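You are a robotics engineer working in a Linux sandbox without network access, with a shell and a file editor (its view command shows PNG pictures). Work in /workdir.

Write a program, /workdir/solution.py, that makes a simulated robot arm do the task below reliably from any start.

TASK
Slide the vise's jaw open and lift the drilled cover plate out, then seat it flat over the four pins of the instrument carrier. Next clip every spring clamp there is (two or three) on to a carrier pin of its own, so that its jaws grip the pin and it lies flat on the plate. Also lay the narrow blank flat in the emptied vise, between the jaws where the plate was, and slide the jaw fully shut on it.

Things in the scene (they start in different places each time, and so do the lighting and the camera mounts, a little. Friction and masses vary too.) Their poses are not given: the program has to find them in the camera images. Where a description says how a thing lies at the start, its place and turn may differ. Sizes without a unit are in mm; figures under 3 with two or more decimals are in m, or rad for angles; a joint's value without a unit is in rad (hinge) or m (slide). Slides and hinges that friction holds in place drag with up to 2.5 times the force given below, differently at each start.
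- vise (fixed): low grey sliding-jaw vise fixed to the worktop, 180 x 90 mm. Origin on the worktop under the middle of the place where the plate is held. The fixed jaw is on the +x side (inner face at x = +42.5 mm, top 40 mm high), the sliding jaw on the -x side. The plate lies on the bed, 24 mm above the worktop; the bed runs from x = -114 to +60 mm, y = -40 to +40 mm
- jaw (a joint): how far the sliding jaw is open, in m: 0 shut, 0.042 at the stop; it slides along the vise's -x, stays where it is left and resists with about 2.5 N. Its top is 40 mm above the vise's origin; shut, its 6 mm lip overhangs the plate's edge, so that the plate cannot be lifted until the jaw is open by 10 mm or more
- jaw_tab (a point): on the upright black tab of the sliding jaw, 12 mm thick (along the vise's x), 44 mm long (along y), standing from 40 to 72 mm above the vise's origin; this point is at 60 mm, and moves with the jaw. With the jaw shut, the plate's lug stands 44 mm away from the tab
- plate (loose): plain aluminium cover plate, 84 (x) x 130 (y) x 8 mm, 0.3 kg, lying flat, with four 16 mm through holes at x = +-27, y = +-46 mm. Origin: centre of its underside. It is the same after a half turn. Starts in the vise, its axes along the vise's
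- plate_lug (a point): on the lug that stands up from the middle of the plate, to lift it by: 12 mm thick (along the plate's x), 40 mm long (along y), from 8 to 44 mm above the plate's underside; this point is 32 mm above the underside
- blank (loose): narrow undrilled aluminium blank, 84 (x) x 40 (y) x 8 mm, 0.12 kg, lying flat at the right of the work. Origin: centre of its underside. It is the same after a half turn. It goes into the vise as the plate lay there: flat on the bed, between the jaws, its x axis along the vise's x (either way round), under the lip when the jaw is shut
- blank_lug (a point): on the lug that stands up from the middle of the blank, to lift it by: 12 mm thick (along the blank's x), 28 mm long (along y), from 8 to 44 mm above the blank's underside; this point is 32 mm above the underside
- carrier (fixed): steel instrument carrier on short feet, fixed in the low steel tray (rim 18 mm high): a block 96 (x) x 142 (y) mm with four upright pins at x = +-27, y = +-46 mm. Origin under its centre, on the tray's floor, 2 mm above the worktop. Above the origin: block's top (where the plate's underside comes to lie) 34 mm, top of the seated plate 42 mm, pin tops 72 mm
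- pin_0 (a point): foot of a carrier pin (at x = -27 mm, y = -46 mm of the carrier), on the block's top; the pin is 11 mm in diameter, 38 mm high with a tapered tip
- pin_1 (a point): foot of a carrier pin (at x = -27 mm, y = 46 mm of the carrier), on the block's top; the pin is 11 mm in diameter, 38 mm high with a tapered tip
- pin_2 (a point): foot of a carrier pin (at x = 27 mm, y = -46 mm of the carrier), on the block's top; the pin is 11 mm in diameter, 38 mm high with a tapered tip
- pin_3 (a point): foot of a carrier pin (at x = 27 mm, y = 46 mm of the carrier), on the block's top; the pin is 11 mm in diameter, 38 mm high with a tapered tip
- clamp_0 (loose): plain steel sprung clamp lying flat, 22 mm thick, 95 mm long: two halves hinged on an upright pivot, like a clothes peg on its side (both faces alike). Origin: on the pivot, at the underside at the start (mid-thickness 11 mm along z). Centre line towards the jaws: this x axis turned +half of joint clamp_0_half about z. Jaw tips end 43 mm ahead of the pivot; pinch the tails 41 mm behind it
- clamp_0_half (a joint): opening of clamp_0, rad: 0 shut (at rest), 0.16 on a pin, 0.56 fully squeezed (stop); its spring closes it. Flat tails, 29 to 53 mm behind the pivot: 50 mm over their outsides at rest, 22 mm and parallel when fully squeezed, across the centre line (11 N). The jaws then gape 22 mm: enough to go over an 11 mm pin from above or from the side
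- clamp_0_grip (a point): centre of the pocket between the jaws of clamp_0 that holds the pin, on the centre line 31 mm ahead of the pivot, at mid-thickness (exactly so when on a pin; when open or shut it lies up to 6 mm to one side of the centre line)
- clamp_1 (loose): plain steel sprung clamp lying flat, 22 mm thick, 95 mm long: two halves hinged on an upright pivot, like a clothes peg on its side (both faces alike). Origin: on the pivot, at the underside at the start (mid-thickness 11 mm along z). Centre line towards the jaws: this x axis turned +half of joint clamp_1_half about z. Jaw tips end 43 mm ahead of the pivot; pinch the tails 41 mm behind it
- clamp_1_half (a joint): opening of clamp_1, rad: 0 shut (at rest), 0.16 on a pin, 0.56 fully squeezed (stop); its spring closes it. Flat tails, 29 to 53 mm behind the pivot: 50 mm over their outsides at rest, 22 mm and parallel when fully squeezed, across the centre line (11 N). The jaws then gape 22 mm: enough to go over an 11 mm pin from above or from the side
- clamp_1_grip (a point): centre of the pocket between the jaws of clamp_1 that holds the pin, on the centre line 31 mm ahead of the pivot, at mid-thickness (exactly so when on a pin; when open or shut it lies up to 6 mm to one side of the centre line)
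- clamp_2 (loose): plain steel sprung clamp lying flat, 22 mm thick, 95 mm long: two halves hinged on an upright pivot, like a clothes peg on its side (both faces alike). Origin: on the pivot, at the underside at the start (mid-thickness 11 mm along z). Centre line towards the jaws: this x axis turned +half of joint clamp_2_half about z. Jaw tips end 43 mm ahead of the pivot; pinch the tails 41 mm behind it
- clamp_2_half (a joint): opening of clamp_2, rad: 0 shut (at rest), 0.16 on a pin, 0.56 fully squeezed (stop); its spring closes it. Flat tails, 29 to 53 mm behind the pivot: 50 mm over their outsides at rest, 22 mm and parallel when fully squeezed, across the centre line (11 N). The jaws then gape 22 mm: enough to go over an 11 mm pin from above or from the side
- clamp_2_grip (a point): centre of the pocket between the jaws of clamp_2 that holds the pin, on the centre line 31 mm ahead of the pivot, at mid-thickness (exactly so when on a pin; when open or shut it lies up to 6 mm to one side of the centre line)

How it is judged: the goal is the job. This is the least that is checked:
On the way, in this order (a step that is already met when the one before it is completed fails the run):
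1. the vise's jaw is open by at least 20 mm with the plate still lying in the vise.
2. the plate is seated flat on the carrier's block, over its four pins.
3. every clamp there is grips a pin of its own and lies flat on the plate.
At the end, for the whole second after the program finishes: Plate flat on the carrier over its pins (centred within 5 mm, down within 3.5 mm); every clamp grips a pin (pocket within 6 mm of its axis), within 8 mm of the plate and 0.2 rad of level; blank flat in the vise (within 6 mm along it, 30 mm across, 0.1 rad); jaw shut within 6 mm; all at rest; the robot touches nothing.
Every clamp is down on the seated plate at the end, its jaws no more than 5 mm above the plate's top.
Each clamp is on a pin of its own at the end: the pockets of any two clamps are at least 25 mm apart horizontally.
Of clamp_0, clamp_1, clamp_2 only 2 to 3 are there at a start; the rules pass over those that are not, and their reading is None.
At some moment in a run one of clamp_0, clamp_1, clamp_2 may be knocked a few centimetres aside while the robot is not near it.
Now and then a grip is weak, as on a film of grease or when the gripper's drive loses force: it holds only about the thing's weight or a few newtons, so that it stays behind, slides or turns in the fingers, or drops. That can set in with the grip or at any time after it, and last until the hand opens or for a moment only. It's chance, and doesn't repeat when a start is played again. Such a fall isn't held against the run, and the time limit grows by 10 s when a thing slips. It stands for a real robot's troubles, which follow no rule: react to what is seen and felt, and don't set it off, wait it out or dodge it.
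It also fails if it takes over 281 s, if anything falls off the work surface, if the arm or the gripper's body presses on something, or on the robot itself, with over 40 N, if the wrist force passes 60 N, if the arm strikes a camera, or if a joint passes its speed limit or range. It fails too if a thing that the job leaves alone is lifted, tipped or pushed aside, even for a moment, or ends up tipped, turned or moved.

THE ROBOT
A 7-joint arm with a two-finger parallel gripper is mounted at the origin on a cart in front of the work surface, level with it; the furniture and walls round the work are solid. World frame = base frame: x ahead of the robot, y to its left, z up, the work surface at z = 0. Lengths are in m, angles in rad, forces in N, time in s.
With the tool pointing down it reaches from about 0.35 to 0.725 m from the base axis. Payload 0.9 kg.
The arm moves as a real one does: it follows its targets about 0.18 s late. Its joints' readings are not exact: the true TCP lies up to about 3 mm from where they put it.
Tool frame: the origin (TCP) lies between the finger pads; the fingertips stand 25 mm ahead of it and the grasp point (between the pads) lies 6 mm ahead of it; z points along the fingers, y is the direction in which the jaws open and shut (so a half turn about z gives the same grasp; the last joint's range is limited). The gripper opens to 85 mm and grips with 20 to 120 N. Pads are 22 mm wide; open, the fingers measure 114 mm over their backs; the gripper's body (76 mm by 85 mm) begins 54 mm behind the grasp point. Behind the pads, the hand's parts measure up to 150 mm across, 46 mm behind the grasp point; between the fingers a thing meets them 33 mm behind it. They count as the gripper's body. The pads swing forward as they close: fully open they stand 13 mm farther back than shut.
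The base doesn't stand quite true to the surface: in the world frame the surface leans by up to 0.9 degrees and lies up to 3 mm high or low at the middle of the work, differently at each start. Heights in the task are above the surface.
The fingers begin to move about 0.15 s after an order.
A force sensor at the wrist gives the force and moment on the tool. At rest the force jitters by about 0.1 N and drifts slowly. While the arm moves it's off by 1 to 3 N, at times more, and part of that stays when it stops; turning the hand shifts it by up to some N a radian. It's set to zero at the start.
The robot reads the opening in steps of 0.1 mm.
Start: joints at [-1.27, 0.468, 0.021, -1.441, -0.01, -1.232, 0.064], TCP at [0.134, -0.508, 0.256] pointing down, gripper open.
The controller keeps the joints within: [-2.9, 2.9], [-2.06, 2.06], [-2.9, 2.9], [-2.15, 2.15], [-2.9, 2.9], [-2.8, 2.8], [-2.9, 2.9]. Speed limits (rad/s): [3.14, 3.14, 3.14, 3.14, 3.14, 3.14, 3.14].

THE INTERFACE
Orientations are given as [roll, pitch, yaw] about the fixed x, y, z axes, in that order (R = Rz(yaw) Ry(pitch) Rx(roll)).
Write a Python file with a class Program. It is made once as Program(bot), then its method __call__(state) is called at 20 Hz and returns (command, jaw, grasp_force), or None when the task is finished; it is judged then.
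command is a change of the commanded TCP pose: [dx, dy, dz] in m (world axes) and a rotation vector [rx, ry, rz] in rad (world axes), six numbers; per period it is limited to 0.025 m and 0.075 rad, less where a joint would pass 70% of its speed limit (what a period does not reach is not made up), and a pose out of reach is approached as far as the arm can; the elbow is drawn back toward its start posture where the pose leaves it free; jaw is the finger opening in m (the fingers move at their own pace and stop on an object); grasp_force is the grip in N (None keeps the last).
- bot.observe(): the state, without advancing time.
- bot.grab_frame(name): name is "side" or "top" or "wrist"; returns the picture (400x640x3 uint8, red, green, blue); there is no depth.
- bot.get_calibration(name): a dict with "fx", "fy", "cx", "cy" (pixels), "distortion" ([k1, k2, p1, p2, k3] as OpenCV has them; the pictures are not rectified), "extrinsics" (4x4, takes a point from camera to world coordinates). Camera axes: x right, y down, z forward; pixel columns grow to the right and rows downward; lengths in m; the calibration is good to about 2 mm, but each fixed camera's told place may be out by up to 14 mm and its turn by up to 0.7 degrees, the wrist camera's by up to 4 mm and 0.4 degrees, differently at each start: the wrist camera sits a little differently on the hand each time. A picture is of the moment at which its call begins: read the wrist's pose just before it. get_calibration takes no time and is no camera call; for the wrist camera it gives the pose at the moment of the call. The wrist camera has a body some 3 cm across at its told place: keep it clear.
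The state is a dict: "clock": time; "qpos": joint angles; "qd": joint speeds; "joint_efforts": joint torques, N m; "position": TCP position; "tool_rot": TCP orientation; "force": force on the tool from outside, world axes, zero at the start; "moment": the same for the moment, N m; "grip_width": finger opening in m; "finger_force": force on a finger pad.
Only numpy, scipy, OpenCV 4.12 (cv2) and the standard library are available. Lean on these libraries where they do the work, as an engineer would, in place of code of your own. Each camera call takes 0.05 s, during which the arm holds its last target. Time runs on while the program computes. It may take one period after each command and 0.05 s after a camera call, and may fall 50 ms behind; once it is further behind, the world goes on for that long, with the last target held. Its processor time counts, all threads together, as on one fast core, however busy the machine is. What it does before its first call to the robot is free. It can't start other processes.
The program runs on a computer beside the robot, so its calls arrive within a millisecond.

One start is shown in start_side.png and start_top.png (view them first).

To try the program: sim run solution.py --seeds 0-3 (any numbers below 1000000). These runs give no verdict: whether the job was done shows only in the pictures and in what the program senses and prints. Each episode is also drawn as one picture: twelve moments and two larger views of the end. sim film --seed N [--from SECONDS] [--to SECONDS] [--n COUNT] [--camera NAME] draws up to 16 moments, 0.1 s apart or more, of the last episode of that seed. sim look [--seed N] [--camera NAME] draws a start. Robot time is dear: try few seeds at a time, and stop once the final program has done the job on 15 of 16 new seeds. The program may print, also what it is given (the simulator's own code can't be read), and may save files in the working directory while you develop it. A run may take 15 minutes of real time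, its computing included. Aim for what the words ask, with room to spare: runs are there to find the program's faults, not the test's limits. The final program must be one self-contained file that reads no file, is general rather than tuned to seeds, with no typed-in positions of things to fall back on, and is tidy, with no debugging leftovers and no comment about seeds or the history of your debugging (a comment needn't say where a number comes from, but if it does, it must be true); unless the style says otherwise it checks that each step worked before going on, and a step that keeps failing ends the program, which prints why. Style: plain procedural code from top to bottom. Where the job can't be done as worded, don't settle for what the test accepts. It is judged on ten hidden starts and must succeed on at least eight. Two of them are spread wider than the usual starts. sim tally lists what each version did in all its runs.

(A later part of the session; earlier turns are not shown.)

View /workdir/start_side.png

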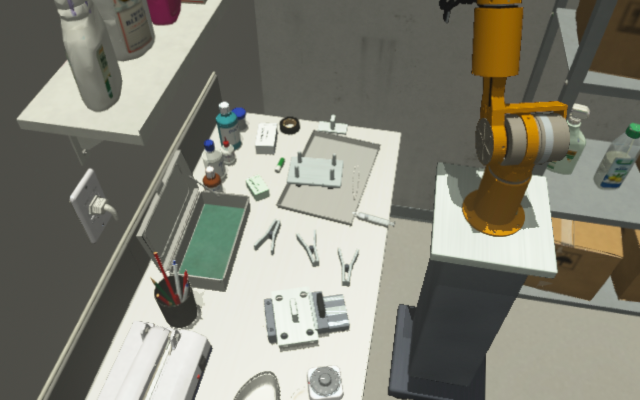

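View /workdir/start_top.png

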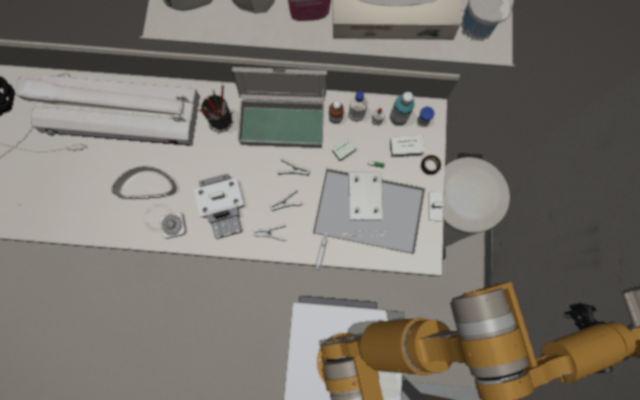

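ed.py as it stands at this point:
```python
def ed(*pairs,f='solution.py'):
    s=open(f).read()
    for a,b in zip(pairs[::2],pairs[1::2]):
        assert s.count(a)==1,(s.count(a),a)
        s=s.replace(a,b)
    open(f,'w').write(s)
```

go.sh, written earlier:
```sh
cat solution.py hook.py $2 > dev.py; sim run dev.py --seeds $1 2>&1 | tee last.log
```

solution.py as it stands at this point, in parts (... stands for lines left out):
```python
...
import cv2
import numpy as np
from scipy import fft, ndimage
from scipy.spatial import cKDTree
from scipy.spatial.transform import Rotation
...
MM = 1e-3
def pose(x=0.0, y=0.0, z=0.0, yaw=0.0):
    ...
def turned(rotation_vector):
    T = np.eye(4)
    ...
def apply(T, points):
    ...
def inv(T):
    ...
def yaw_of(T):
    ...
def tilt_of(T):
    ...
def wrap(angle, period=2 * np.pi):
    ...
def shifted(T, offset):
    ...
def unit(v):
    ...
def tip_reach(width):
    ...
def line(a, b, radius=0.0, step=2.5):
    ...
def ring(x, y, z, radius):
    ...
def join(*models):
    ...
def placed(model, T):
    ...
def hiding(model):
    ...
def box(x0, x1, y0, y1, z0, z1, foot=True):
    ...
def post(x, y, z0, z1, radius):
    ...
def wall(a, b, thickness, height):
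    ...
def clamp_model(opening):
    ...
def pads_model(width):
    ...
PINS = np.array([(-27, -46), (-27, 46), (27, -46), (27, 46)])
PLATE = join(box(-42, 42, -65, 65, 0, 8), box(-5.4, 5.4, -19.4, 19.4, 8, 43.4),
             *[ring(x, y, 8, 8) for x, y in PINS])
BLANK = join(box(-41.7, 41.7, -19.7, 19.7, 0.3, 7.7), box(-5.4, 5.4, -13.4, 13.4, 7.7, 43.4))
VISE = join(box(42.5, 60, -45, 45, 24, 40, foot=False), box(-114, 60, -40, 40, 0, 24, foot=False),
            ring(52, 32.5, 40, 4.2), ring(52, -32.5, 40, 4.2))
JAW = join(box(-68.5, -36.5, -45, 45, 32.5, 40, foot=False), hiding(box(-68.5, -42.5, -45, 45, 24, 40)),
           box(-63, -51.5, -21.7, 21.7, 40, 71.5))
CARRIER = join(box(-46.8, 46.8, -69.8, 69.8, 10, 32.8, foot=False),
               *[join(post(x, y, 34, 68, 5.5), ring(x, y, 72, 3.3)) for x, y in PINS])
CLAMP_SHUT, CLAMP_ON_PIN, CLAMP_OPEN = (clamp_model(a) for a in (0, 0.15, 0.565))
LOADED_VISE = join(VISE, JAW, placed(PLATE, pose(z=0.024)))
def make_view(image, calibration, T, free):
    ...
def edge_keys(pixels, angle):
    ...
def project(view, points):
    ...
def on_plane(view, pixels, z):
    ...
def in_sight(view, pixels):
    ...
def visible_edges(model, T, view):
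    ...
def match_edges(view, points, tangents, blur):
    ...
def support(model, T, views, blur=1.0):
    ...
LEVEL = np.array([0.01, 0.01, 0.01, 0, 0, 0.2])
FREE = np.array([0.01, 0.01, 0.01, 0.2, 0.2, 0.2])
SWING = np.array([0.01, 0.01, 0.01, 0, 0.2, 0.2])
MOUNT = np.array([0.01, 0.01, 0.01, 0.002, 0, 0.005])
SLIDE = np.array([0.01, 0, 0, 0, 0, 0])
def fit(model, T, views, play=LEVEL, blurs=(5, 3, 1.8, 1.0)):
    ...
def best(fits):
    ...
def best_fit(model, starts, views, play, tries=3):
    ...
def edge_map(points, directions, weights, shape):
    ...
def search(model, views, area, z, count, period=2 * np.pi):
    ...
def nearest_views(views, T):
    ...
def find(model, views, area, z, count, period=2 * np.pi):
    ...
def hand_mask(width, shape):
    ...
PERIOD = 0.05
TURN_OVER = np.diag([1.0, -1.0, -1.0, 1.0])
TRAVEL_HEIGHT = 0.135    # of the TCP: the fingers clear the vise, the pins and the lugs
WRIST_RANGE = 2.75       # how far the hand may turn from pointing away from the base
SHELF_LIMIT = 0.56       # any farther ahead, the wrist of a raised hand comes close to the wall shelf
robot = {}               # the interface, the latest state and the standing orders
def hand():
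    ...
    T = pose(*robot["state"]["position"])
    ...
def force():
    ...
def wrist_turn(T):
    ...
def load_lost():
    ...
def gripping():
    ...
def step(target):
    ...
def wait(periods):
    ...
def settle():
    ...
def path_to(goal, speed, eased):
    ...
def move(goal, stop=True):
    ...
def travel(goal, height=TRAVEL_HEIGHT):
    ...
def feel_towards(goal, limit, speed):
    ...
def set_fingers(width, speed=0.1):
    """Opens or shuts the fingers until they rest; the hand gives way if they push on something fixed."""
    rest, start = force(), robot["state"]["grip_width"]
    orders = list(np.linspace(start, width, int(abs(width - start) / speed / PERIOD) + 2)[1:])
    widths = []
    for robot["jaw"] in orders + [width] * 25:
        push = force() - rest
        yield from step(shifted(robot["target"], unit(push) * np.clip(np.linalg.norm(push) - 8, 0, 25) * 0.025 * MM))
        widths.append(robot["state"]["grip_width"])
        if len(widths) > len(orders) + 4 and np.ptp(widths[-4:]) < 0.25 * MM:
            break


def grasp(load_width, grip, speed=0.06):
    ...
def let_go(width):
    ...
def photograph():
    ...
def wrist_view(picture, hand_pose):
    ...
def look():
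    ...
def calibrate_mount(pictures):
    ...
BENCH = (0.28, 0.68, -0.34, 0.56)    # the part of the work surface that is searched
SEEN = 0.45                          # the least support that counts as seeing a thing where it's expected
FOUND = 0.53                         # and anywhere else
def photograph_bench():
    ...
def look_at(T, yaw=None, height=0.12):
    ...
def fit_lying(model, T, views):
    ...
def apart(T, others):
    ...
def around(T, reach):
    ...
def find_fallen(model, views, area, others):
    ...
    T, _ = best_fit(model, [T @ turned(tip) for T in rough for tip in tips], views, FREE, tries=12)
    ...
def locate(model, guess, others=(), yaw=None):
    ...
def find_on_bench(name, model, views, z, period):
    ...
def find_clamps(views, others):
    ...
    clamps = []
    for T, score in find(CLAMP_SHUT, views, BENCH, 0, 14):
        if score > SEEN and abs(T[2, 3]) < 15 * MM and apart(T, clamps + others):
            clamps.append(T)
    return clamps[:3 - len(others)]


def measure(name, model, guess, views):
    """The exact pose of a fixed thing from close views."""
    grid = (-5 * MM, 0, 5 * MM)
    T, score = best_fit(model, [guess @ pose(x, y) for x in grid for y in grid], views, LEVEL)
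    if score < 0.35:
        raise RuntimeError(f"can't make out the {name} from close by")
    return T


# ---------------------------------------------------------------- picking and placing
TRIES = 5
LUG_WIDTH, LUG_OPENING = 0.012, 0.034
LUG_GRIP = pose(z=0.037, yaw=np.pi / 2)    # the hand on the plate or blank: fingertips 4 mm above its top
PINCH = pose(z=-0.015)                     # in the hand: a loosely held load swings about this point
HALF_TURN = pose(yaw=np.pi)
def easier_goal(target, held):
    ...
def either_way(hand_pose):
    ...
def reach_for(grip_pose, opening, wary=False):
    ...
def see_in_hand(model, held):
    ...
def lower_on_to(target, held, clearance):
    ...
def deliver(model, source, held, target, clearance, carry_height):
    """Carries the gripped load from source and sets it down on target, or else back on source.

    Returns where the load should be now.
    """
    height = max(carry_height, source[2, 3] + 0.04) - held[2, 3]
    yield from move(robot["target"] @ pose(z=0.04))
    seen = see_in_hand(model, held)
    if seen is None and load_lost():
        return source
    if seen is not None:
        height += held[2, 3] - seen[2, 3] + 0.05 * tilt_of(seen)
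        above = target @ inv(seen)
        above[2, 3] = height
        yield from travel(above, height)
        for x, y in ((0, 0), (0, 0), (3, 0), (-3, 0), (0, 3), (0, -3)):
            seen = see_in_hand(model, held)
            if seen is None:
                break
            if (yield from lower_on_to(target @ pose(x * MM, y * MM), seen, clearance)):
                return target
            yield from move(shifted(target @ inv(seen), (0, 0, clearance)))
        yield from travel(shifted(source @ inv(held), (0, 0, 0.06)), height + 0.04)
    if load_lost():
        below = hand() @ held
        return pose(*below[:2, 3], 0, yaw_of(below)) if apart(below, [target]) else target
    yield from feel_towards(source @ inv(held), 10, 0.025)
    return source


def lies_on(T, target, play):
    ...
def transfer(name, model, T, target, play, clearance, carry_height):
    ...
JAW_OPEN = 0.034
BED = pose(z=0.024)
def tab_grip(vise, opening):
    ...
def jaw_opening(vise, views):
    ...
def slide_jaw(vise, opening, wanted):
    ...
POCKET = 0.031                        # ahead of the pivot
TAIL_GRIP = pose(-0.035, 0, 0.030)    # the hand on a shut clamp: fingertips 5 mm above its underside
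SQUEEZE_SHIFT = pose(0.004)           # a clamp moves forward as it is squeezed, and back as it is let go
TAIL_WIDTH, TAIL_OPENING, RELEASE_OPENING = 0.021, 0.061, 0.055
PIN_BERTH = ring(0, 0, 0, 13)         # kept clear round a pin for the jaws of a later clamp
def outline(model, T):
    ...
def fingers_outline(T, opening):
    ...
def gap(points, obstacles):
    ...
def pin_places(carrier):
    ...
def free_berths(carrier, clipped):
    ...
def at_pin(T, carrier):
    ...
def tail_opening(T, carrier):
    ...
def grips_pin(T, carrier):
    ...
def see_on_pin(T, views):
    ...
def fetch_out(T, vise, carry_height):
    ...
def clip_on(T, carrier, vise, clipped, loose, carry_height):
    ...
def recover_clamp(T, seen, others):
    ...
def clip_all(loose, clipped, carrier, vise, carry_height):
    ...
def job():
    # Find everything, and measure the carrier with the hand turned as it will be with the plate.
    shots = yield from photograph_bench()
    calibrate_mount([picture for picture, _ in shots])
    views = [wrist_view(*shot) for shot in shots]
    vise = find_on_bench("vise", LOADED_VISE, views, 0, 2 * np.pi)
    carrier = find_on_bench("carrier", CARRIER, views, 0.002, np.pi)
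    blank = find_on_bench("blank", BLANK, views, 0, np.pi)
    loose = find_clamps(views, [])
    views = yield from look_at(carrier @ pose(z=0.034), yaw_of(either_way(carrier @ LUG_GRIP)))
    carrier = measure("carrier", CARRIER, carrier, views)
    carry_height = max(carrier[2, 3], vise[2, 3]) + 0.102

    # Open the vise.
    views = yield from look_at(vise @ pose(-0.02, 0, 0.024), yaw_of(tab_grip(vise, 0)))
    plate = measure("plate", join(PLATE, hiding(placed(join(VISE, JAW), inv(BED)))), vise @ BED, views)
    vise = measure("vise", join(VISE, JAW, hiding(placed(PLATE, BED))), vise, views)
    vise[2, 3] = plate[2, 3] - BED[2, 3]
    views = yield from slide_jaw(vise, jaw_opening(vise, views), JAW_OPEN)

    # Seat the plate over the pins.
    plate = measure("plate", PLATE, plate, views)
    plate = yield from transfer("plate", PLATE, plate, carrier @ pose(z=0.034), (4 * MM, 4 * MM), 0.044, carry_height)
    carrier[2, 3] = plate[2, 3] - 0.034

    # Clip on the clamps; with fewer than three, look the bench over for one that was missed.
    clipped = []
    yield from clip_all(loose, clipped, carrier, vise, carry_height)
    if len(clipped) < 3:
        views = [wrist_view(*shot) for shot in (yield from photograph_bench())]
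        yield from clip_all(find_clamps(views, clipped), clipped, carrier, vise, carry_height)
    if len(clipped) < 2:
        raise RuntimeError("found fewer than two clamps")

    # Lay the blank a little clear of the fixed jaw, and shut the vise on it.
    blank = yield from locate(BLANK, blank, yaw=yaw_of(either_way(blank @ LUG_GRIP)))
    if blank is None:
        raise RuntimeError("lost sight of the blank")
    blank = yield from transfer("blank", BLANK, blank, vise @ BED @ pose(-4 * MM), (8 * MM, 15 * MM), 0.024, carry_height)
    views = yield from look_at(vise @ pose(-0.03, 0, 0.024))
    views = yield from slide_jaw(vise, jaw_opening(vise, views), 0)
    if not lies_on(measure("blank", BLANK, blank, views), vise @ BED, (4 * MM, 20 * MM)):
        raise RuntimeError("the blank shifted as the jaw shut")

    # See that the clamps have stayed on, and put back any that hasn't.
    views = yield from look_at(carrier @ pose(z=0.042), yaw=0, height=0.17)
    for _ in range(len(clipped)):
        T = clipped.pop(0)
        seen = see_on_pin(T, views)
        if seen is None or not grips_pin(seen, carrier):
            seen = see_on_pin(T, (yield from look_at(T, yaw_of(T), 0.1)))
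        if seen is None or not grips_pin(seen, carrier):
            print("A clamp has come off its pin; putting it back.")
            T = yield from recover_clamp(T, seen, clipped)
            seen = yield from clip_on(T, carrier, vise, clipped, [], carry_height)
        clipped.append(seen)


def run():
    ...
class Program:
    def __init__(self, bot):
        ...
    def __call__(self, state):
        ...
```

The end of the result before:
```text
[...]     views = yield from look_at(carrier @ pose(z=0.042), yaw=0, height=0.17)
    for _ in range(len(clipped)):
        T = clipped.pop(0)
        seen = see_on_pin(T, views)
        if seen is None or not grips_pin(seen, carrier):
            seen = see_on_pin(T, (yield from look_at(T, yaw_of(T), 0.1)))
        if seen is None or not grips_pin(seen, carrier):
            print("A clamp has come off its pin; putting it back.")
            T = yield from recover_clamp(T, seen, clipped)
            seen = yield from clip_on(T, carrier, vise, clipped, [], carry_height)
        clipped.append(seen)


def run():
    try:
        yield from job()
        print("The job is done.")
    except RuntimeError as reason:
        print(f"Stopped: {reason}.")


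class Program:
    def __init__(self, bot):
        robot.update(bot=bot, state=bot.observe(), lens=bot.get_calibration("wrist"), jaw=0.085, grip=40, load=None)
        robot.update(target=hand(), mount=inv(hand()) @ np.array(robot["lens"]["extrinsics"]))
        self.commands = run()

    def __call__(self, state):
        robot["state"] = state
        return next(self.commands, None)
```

```bash
cd /workdir; rm d/r*; python3 - <<'E'
from ed import ed
ed('height + 0.04)\n','height + 0.02)\n',
'''        return pose(*below[:2, 3], 0, yaw_of(below)) if apart(below, [target]) else target
''','''        return next((T for T in (target, source) if not apart(below, [T])), pose(*below[:2, 3], 0, yaw_of(below)))
''',
'''def measure(name, model, guess, views):
    """The exact pose of a fixed thing from close views."""
    grid = (-5 * MM, 0, 5 * MM)
    T, score = best_fit(model, [guess @ pose(x, y) for x in grid for y in grid], views, LEVEL)
''','''def measure(name, model, guess, views, turns=(0,)):
    """The exact pose, from close views, of a level thing that lies near guess."""
    starts = [guess @ pose(x * MM, y * MM, 0, yaw) for x in (-4, 0, 4) for y in range(-12, 13, 3) for yaw in turns]
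    T, score = best_fit(model, starts, views, LEVEL, tries=4)
''',
'hiding(placed(PLATE, BED))), vise, views)','hiding(placed(PLATE, BED))), vise, views, (0, np.pi))',
'''    for robot["jaw"] in orders + [width] * 25:
''','''    for order in orders + [width] * 25:
        robot["jaw"] = order
''',
'''    blank = yield from transfer("blank", BLANK, blank, vise @ BED @ pose(-4 * MM), (8 * MM, 15 * MM), 0.024, carry_height)''',
'''    place = vise @ BED @ pose(-4 * MM)
    blank = yield from transfer("blank", BLANK, blank, place, (8 * MM, 15 * MM), 0.024, carry_height)''')
E
time sh go.sh 9-12 | grep -v -e calibr -e 'grasp True' -e lies_on..True | uniq
```

```text
seed 9: ran (166.32 s, 21.07 s of it while the program computed)
  peaks (forces smoothed over 0.04 s; joint_speed as a share of its limit): {'wrist_N': 23.31, 'joint_speed': 0.55}
  printed:
    LOG d/r37738.pkl
    12.4 find_on_bench vise [437.5 428.6 -4.9 | 26.0 t0.0](0.51, [7, 6]) 
    12.4 find_on_bench carrier [458.3 -20.6 -1.2 | 82.4 t0.0](0.64, [3, 2]) 
    12.4 find_on_bench blank [411.6 -238.6 -2.2 | 3.7 t0.0](0.68, [1, 2]) 
    12.4 find_clamps  [541.2 222.9 -3.1 | -46.6 t0.0](0.68, [6, 5]) [402.7 280.3 -5.1 | 19.9 t0.0](0.68, [6, 5]) [444.3 194.3 -3.4 | -69.6 t0.0](0.63, [5, 6]) 
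    24.6 measure carrier [458.0 -21.1 -0.2 | 82.0 t0.0](0.65, [9, 8]) 
    29.6 measure plate [435.2 428.7 19.9 | 26.0 t0.0](0.68, [10, 11]) 
    29.6 measure vise [438.2 423.8 -6.2 | 26.0 t0.0](0.56, [10, 11]) 
    29.6 jaw_opening  -0.0003 
    40.7 jaw_opening  0.0333 
    40.7 measure plate [435.4 428.6 20.3 | 26.0 t0.0](0.69, [12, 13]) 
    45.9 see_in_hand  [1.1 0.2 -37.7 | -90.0 t0.0] 0.74/0.74 t0.1 v14
    50.1 see_in_hand  [0.9 0.0 -37.7 | -90.0 t0.0] 0.73/0.73 t0.3 v15
    54.5 lower_on_to True [ 0.2 -0.2  0.3]
    58.1 locate [458.5 -21.6 34.7 | -98.0 t0.0](0.68, [16, 17]) 
    62.4 locate [536.9 225.3 -2.9 | -49.1 t0.0](0.71, [18, 19]) 
    68.4 see_in_hand  [38.2 0.3 -31.9 | 0.7 t0.0] 0.67/0.67 t0.1 v20
    72.1 see_in_hand  [38.1 0.5 -31.3 | 0.1 t0.0] 0.69/0.69 t0.5 v21
    76.2 lower_on_to True [-0.1 -0.5 -1.2]
    79.8 grips_pin  True ('[474.3 -72.1 42.6 | 35.0 t0.0](0.71, [22, 23])', array([ 0.1, -0. ,  0.1]))
    84.8 locate [443.3 193.7 -2.6 | -69.4 t0.0](0.72, [24, 25]) 
    90.8 see_in_hand  [38.4 0.3 -31.2 | 0.6 t0.0] 0.66/0.67 t0.4 v26
    93.5 see_in_hand  [38.6 0.2 -30.0 | 0.2 t0.0] 0.62/0.62 t0.4 v27
    97.3 lower_on_to True [ 0.  -0.2 -0.7]
    101.0 grips_pin  True ('[487.4 22.3 41.6 | -49.8 t0.0](0.7, [28, 29])', array([-0.5,  0.3,  1.1]))
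    105.5 locate [402.7 279.9 -2.9 | 19.7 t0.0](0.73, [30, 31]) 
    111.9 see_in_hand  [39.7 0.3 -30.5 | 0.4 t0.0] 0.74/0.75 t0.6 v32
    114.7 see_in_hand  [39.6 0.5 -30.3 | 0.4 t0.0] 0.63/0.63 t0.6 v33
    118.3 lower_on_to True [-0.  -0.1 -0.3]
    122.8 grips_pin  True ('[386.8 -20.2 43.0 | -45.0 t0.0](0.61, [34, 35])', array([-0.5,  0.5, -0.3]))
    126.8 locate [411.6 -238.8 -1.5 | 3.4 t0.0](0.65, [36, 37]) 
    132.5 see_in_hand  [-1.4 -0.3 -37.0 | 89.9 t0.0] 0.78/0.79 t0.9 v38
    138.2 see_in_hand  [-1.3 0.2 -37.0 | 89.9 t0.0] 0.82/0.83 t0.6 v39
    141.7 lower_on_to True [ 0.1 -0.2 -0. ]
    145.5 locate [435.5 423.0 20.6 | -153.9 t0.0](0.67, [40, 41]) 
    148.7 jaw_opening  0.0332 
    158.7 jaw_opening  -0.0008 
    158.7 measure blank [437.7 423.5 19.7 | -153.9 t0.0](0.61, [44, 45]) 
    163.8 grips_pin  True ('[474.2 -72.7 40.6 | 35.1 t0.0](0.67, [46, 47])', array([0.6, 0.3, 2.1]))
    163.8 grips_pin  True ('[488.9 22.0 40.8 | -49.8 t0.0](0.66, [46, 47])', array([-1.7, -0.6,  1.9]))
    163.8 grips_pin  True ('[387.2 -19.9 41.5 | -45.1 t0.0](0.61, [46, 47])', array([-0.6,  0. ,  1.2]))
    The job is done.
seed 10: ran (156.02 s, 20.57 s of it while the program computed)
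  peaks (forces smoothed over 0.04 s; joint_speed as a share of its limit): {'wrist_N': 25.58, 'joint_speed': 0.56}
  printed:
    LOG d/r40045.pkl
    12.4 find_on_bench vise [471.5 364.9 1.3 | 22.4 t0.0](0.48, [7, 6]) 
    12.4 find_on_bench carrier [471.0 15.9 1.2 | 88.9 t0.0](0.68, [4, 3]) 
    12.4 find_on_bench blank [458.5 -240.2 -4.2 | 176.7 t0.0](0.67, [1, 2]) 
    12.4 find_clamps  [517.5 249.0 0.3 | -30.9 t0.0](0.72, [6, 5]) [399.1 193.8 0.6 | -68.6 t0.0](0.67, [5, 6]) 
    22.7 measure carrier [470.8 15.3 2.2 | 88.8 t0.0](0.75, [9, 8]) 
    27.5 measure plate [470.5 364.3 25.1 | 22.6 t0.0](0.73, [10, 11]) 
    27.5 measure vise [469.1 367.0 0.0 | 22.4 t0.0](0.57, [10, 11]) 
    27.5 jaw_opening  0.0000 
    38.5 jaw_opening  0.0340 
    38.5 measure plate [470.6 364.2 25.3 | 22.6 t0.0](0.73, [12, 13]) 
    43.9 see_in_hand  [0.9 -0.1 -37.6 | -89.8 t0.0] 0.74/0.74 t0.2 v14
    48.1 see_in_hand  [0.9 -0.2 -37.6 | -89.9 t0.0] 0.68/0.69 t0.3 v15
    52.7 lower_on_to True [ 0.5 -0.4 -1.2]
    56.4 locate [471.2 15.0 35.1 | -91.4 t0.0](0.69, [16, 17]) 
    61.2 locate [400.8 193.1 1.0 | -68.1 t0.0](0.76, [18, 19]) 
    67.4 see_in_hand  [38.9 0.1 -30.9 | -0.3 t0.0] 0.70/0.70 t0.1 v20
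    70.0 see_in_hand  [38.9 0.1 -30.8 | -0.5 t0.0] 0.68/0.68 t0.1 v21
    73.8 lower_on_to True [ 0.1 -0.2 -0.4]
    77.4 grips_pin  True ('[495.4 62.4 42.9 | -44.0 t0.0](0.71, [22, 23])', array([-0.5,  0.1,  0.1]))
    80.4 locate [516.7 249.0 0.4 | -30.8 t0.0](0.76, [24, 25]) 
    86.2 see_in_hand  [38.3 0.1 -32.1 | -0.6 t0.0] 0.67/0.66 t0.2 v26
    89.8 see_in_hand  [38.6 0.2 -31.8 | -0.5 t0.0] 0.72/0.72 t0.3 v27
    94.1 lower_on_to True [ 0.1 -0.7 -2.2]
    97.7 grips_pin  True ('[494.6 -35.1 42.8 | 45.0 t0.0](0.71, [28, 29])', array([0.2, 0.5, 0.3]))
    109.0 find_clamps   
    116.2 locate [459.8 -240.1 -3.2 | -3.5 t0.0](0.68, [37, 38]) 
    122.0 see_in_hand  [0.1 -0.4 -36.0 | 90.0 t0.0] 0.73/0.78 t23.8 v39
    127.8 see_in_hand  [0.1 -0.2 -41.3 | 89.9 t0.0] 0.71/0.72 t1.1 v40
    131.3 lower_on_to True [ 0.2 -0.   1. ]
    135.2 locate [466.1 365.1 25.1 | -157.7 t0.0](0.6, [41, 42]) 
    138.1 jaw_opening  0.0339 
    148.2 jaw_opening  -0.0017 
    148.2 measure blank [469.0 366.4 25.7 | -157.1 t0.0](0.55, [45, 46]) 
    153.2 grips_pin  True ('[496.3 61.8 44.1 | -44.0 t0.0](0.66, [47, 48])', array([-1.5, -0.1, -1. ]))
    153.2 grips_pin  True ('[494.1 -35.5 41.1 | 45.1 t0.0](0.72, [47, 48])', array([0.7, 0.4, 2. ]))
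    The job is done.
seed 11: ran (157.62 s, 20.97 s of it while the program computed)
  peaks (forces smoothed over 0.04 s; joint_speed as a share of its limit): {'wrist_N': 27.48, 'joint_speed': 0.5}
  printed:
    LOG d/r59025.pkl
    12.5 find_on_bench vise [487.8 409.6 -5.8 | 9.3 t0.0](0.54, [7, 6]) 
    12.5 find_on_bench carrier [472.6 -4.0 -2.9 | 90.1 t0.0](0.69, [3, 4]) 
    12.5 find_on_bench blank [454.1 -242.4 -2.6 | 3.6 t0.0](0.67, [1, 2]) 
    12.5 find_clamps  [526.9 166.9 -3.9 | -83.0 t0.0](0.68, [4, 5]) [441.2 182.4 -5.3 | -74.7 t0.0](0.68, [5, 4]) 
    23.0 measure carrier [472.5 -4.0 -1.4 | 90.1 t0.0](0.69, [9, 8]) 
    27.6 measure plate [487.6 409.8 19.5 | 9.1 t0.0](0.7, [10, 11]) 
    27.6 measure vise [488.4 404.1 -6.2 | 9.0 t0.0](0.52, [10, 11]) 
    27.6 jaw_opening  0.0007 
    38.4 jaw_opening  0.0329 
    38.4 measure plate [487.8 409.8 19.8 | 9.1 t0.0](0.7, [12, 13]) 
    43.7 see_in_hand  [0.5 -0.1 -38.0 | -89.8 t0.0] 0.75/0.76 t0.4 v14
    47.5 see_in_hand  [0.5 -0.2 -38.1 | -89.8 t0.0] 0.73/0.73 t0.4 v15
    52.0 lower_on_to True [-0.4 -0.3  0.1]
    55.6 locate [472.7 -4.4 32.9 | 90.1 t0.0](0.65, [16, 17]) 
    60.5 locate [526.8 166.9 -3.4 | -83.1 t0.0](0.71, [18, 19]) 
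    67.1 see_in_hand  [39.2 -0.1 -30.6 | -0.0 t0.0] 0.68/0.68 t0.1 v20
    70.1 see_in_hand  [39.3 0.1 -30.2 | -0.3 t0.0] 0.65/0.66 t0.0 v21
    74.2 lower_on_to True [-0.2 -0.2 -0.4]
    77.9 grips_pin  True ('[495.9 44.8 40.6 | -43.9 t0.0](0.71, [22, 23])', array([ 0.3, -0.1,  0.3]))
    81.9 locate [441.2 182.3 -4.6 | -74.7 t0.0](0.72, [24, 25]) 
    87.9 see_in_hand  [39.2 -0.0 -30.0 | 0.0 t0.0] 0.67/0.67 t0.2 v26
    92.2 see_in_hand  [39.2 -0.0 -30.0 | -0.1 t0.0] 0.72/0.72 t0.0 v27
    96.2 lower_on_to True [ 0.1 -0.4  0.2]
    99.9 grips_pin  True ('[496.4 -53.3 41.8 | 44.8 t0.0](0.72, [28, 29])', array([ 0.5,  0.3, -0.9]))
    111.3 find_clamps   
    119.3 locate [454.4 -241.9 -2.5 | 3.8 t0.0](0.68, [37, 38]) 
    124.9 see_in_hand  [0.3 -0.2 -35.9 | 90.5 t0.0] 0.79/0.83 t1.5 v39
    130.3 see_in_hand  [0.2 0.1 -36.5 | 90.3 t0.0] 0.82/0.86 t1.4 v40
    133.7 lower_on_to True [ 0.1 -0.1  0.9]
    137.5 locate [485.8 403.2 19.0 | -171.0 t0.0](0.65, [41, 42]) 
    140.3 jaw_opening  0.0329 
    150.3 jaw_opening  -0.0007 
    150.3 measure blank [488.5 403.6 19.1 | -171.1 t0.0](0.6, [45, 46]) 
    155.1 grips_pin  True ('[496.4 44.6 39.1 | -44.0 t0.0](0.7, [47, 48])', array([-0.2, -0.2,  1.8]))
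    155.1 grips_pin  True ('[496.2 -53.7 40.4 | 44.8 t0.0](0.71, [47, 48])', array([0.9, 0.5, 0.5]))
    The job is done.
seed 12: ran (179.89 s, 21.74 s of it while the program computed)
  peaks (forces smoothed over 0.04 s; joint_speed as a share of its limit): {'wrist_N': 28.18, 'joint_speed': 0.57}
  printed:
    LOG d/r53327.pkl
    12.5 find_on_bench vise [480.0 402.6 -2.7 | 12.3 t0.0](0.52, [7, 6]) 
    12.5 find_on_bench carrier [471.6 17.7 0.8 | 90.3 t0.0](0.66, [4, 3]) 
    12.5 find_on_bench blank [416.3 -242.0 -0.2 | -1.1 t0.0](0.68, [1, 2]) 
    12.5 find_clamps  [483.4 292.8 -3.4 | 34.2 t0.0](0.67, [6, 7]) [375.1 170.6 0.2 | -17.1 t0.0](0.65, [5, 4]) 
    22.2 measure carrier [471.2 17.2 1.7 | 89.9 t0.0](0.75, [9, 8]) 
    26.8 measure plate [479.3 402.0 22.7 | 12.3 t0.0](0.67, [10, 11]) 
    26.8 measure vise [479.1 405.1 -3.5 | 12.1 t0.0](0.59, [10, 11]) 
    26.8 jaw_opening  0.0006 
    37.8 jaw_opening  0.0339 
    37.8 measure plate [479.6 401.9 22.7 | 12.2 t0.0](0.71, [12, 13]) 
    42.9 see_in_hand  [0.9 -0.1 -38.4 | -90.0 t0.0] 0.69/0.70 t0.8 v14
    46.7 see_in_hand  [0.8 -0.2 -38.4 | -90.1 t0.0] 0.70/0.71 t0.9 v15
    51.2 lower_on_to True [-0.4 -0.3  1.1]
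    54.8 locate [471.6 17.1 36.8 | 89.5 t0.0](0.59, [16, 17]) 
    57.9 locate [379.0 170.8 -0.1 | -15.1 t0.0](0.7, [18, 19]) 
    63.9 see_in_hand  [38.7 -0.1 -31.2 | 0.3 t0.0] 0.68/0.68 t1.0 v20
    66.9 see_in_hand  [38.5 0.2 -32.0 | -0.3 t0.0] 0.69/0.70 t1.1 v21
    71.0 lower_on_to True [ 0.  -0.5 -0.5]
    74.7 grips_pin  True ('[495.1 -32.1 44.8 | 44.8 t0.0](0.7, [22, 23])', array([ 0.3,  0.2, -0. ]))
    78.2 locate [483.7 292.3 -1.0 | 34.2 t0.0](0.7, [24, 25]) 
    84.2 see_in_hand  [39.4 0.4 -30.8 | 0.0 t0.0] 0.67/0.67 t0.7 v26
    87.9 see_in_hand  [39.5 0.2 -30.6 | 0.4 t0.0] 0.66/0.66 t0.4 v27
    92.0 lower_on_to True [ 0.1 -0.  -0.8]
    95.6 grips_pin  True ('[495.6 65.5 44.8 | -44.5 t0.0](0.69, [28, 29])', array([-0.6, -0.1,  0. ]))
    107.7 find_clamps  [339.4 296.3 -4.7 | 167.1 t0.0](0.61, [30, 32]) 
    115.8 locate [339.9 294.8 -1.8 | 167.2 t0.0](0.71, [37, 38]) 
    122.1 see_in_hand  [39.7 -0.2 -32.3 | -0.3 t0.0] 0.72/0.72 t0.5 v39
    128.1 see_in_hand  [39.5 -0.2 -32.5 | -0.8 t0.0] 0.66/0.67 t0.3 v40
    132.4 lower_on_to True [-0.4 -0.4 -1.4]
    136.9 grips_pin  True ('[398.9 7.6 45.2 | -34.4 t0.0](0.67, [41, 42])', array([ 0.5,  0.6, -0.4]))
    141.0 locate [418.3 -242.3 1.3 | 179.2 t0.0](0.67, [43, 44]) 
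    146.6 see_in_hand  [-0.2 0.3 -36.0 | -89.9 t0.0] 0.81/0.82 t1.4 v45
    152.1 see_in_hand  [-0.6 0.4 -36.8 | -89.9 t0.0] 0.77/0.78 t1.2 v46
    155.6 lower_on_to True [ 0.1 -0.1  0.1]
    159.3 locate [477.0 404.7 22.4 | 12.0 t0.0](0.64, [47, 48]) 
    162.1 jaw_opening  0.0339 
    172.0 jaw_opening  -0.0003 
    172.0 measure blank [478.6 404.9 21.9 | 12.1 t0.0](0.59, [51, 52]) 
    176.8 grips_pin  True ('[494.6 -32.4 42.3 | 44.8 t0.0](0.66, [53, 54])', array([0.9, 0.1, 2.4]))
    176.8 grips_pin  True ('[496.5 64.7 45.9 | -44.6 t0.0](0.66, [53, 54])', array([-1.8, -0.1, -1.1]))
    176.8 grips_pin  True ('[398.1 8.1 43.0 | -33.8 t0.0](0.63, [53, 54])', array([1.4, 0.2, 1.8]))
    The job is done.
seed 9 drawn, picture: /workdir/pics/film_23_9.png
seed 10 drawn, picture: /workdir/pics/film_23_10.png
seed 11 drawn, picture: /workdir/pics/film_23_11.png
seed 12 drawn, picture: /workdir/pics/film_23_12.png
4 run

real	4m46.624s
user	0m0.048s
sys	0m0.015s
```

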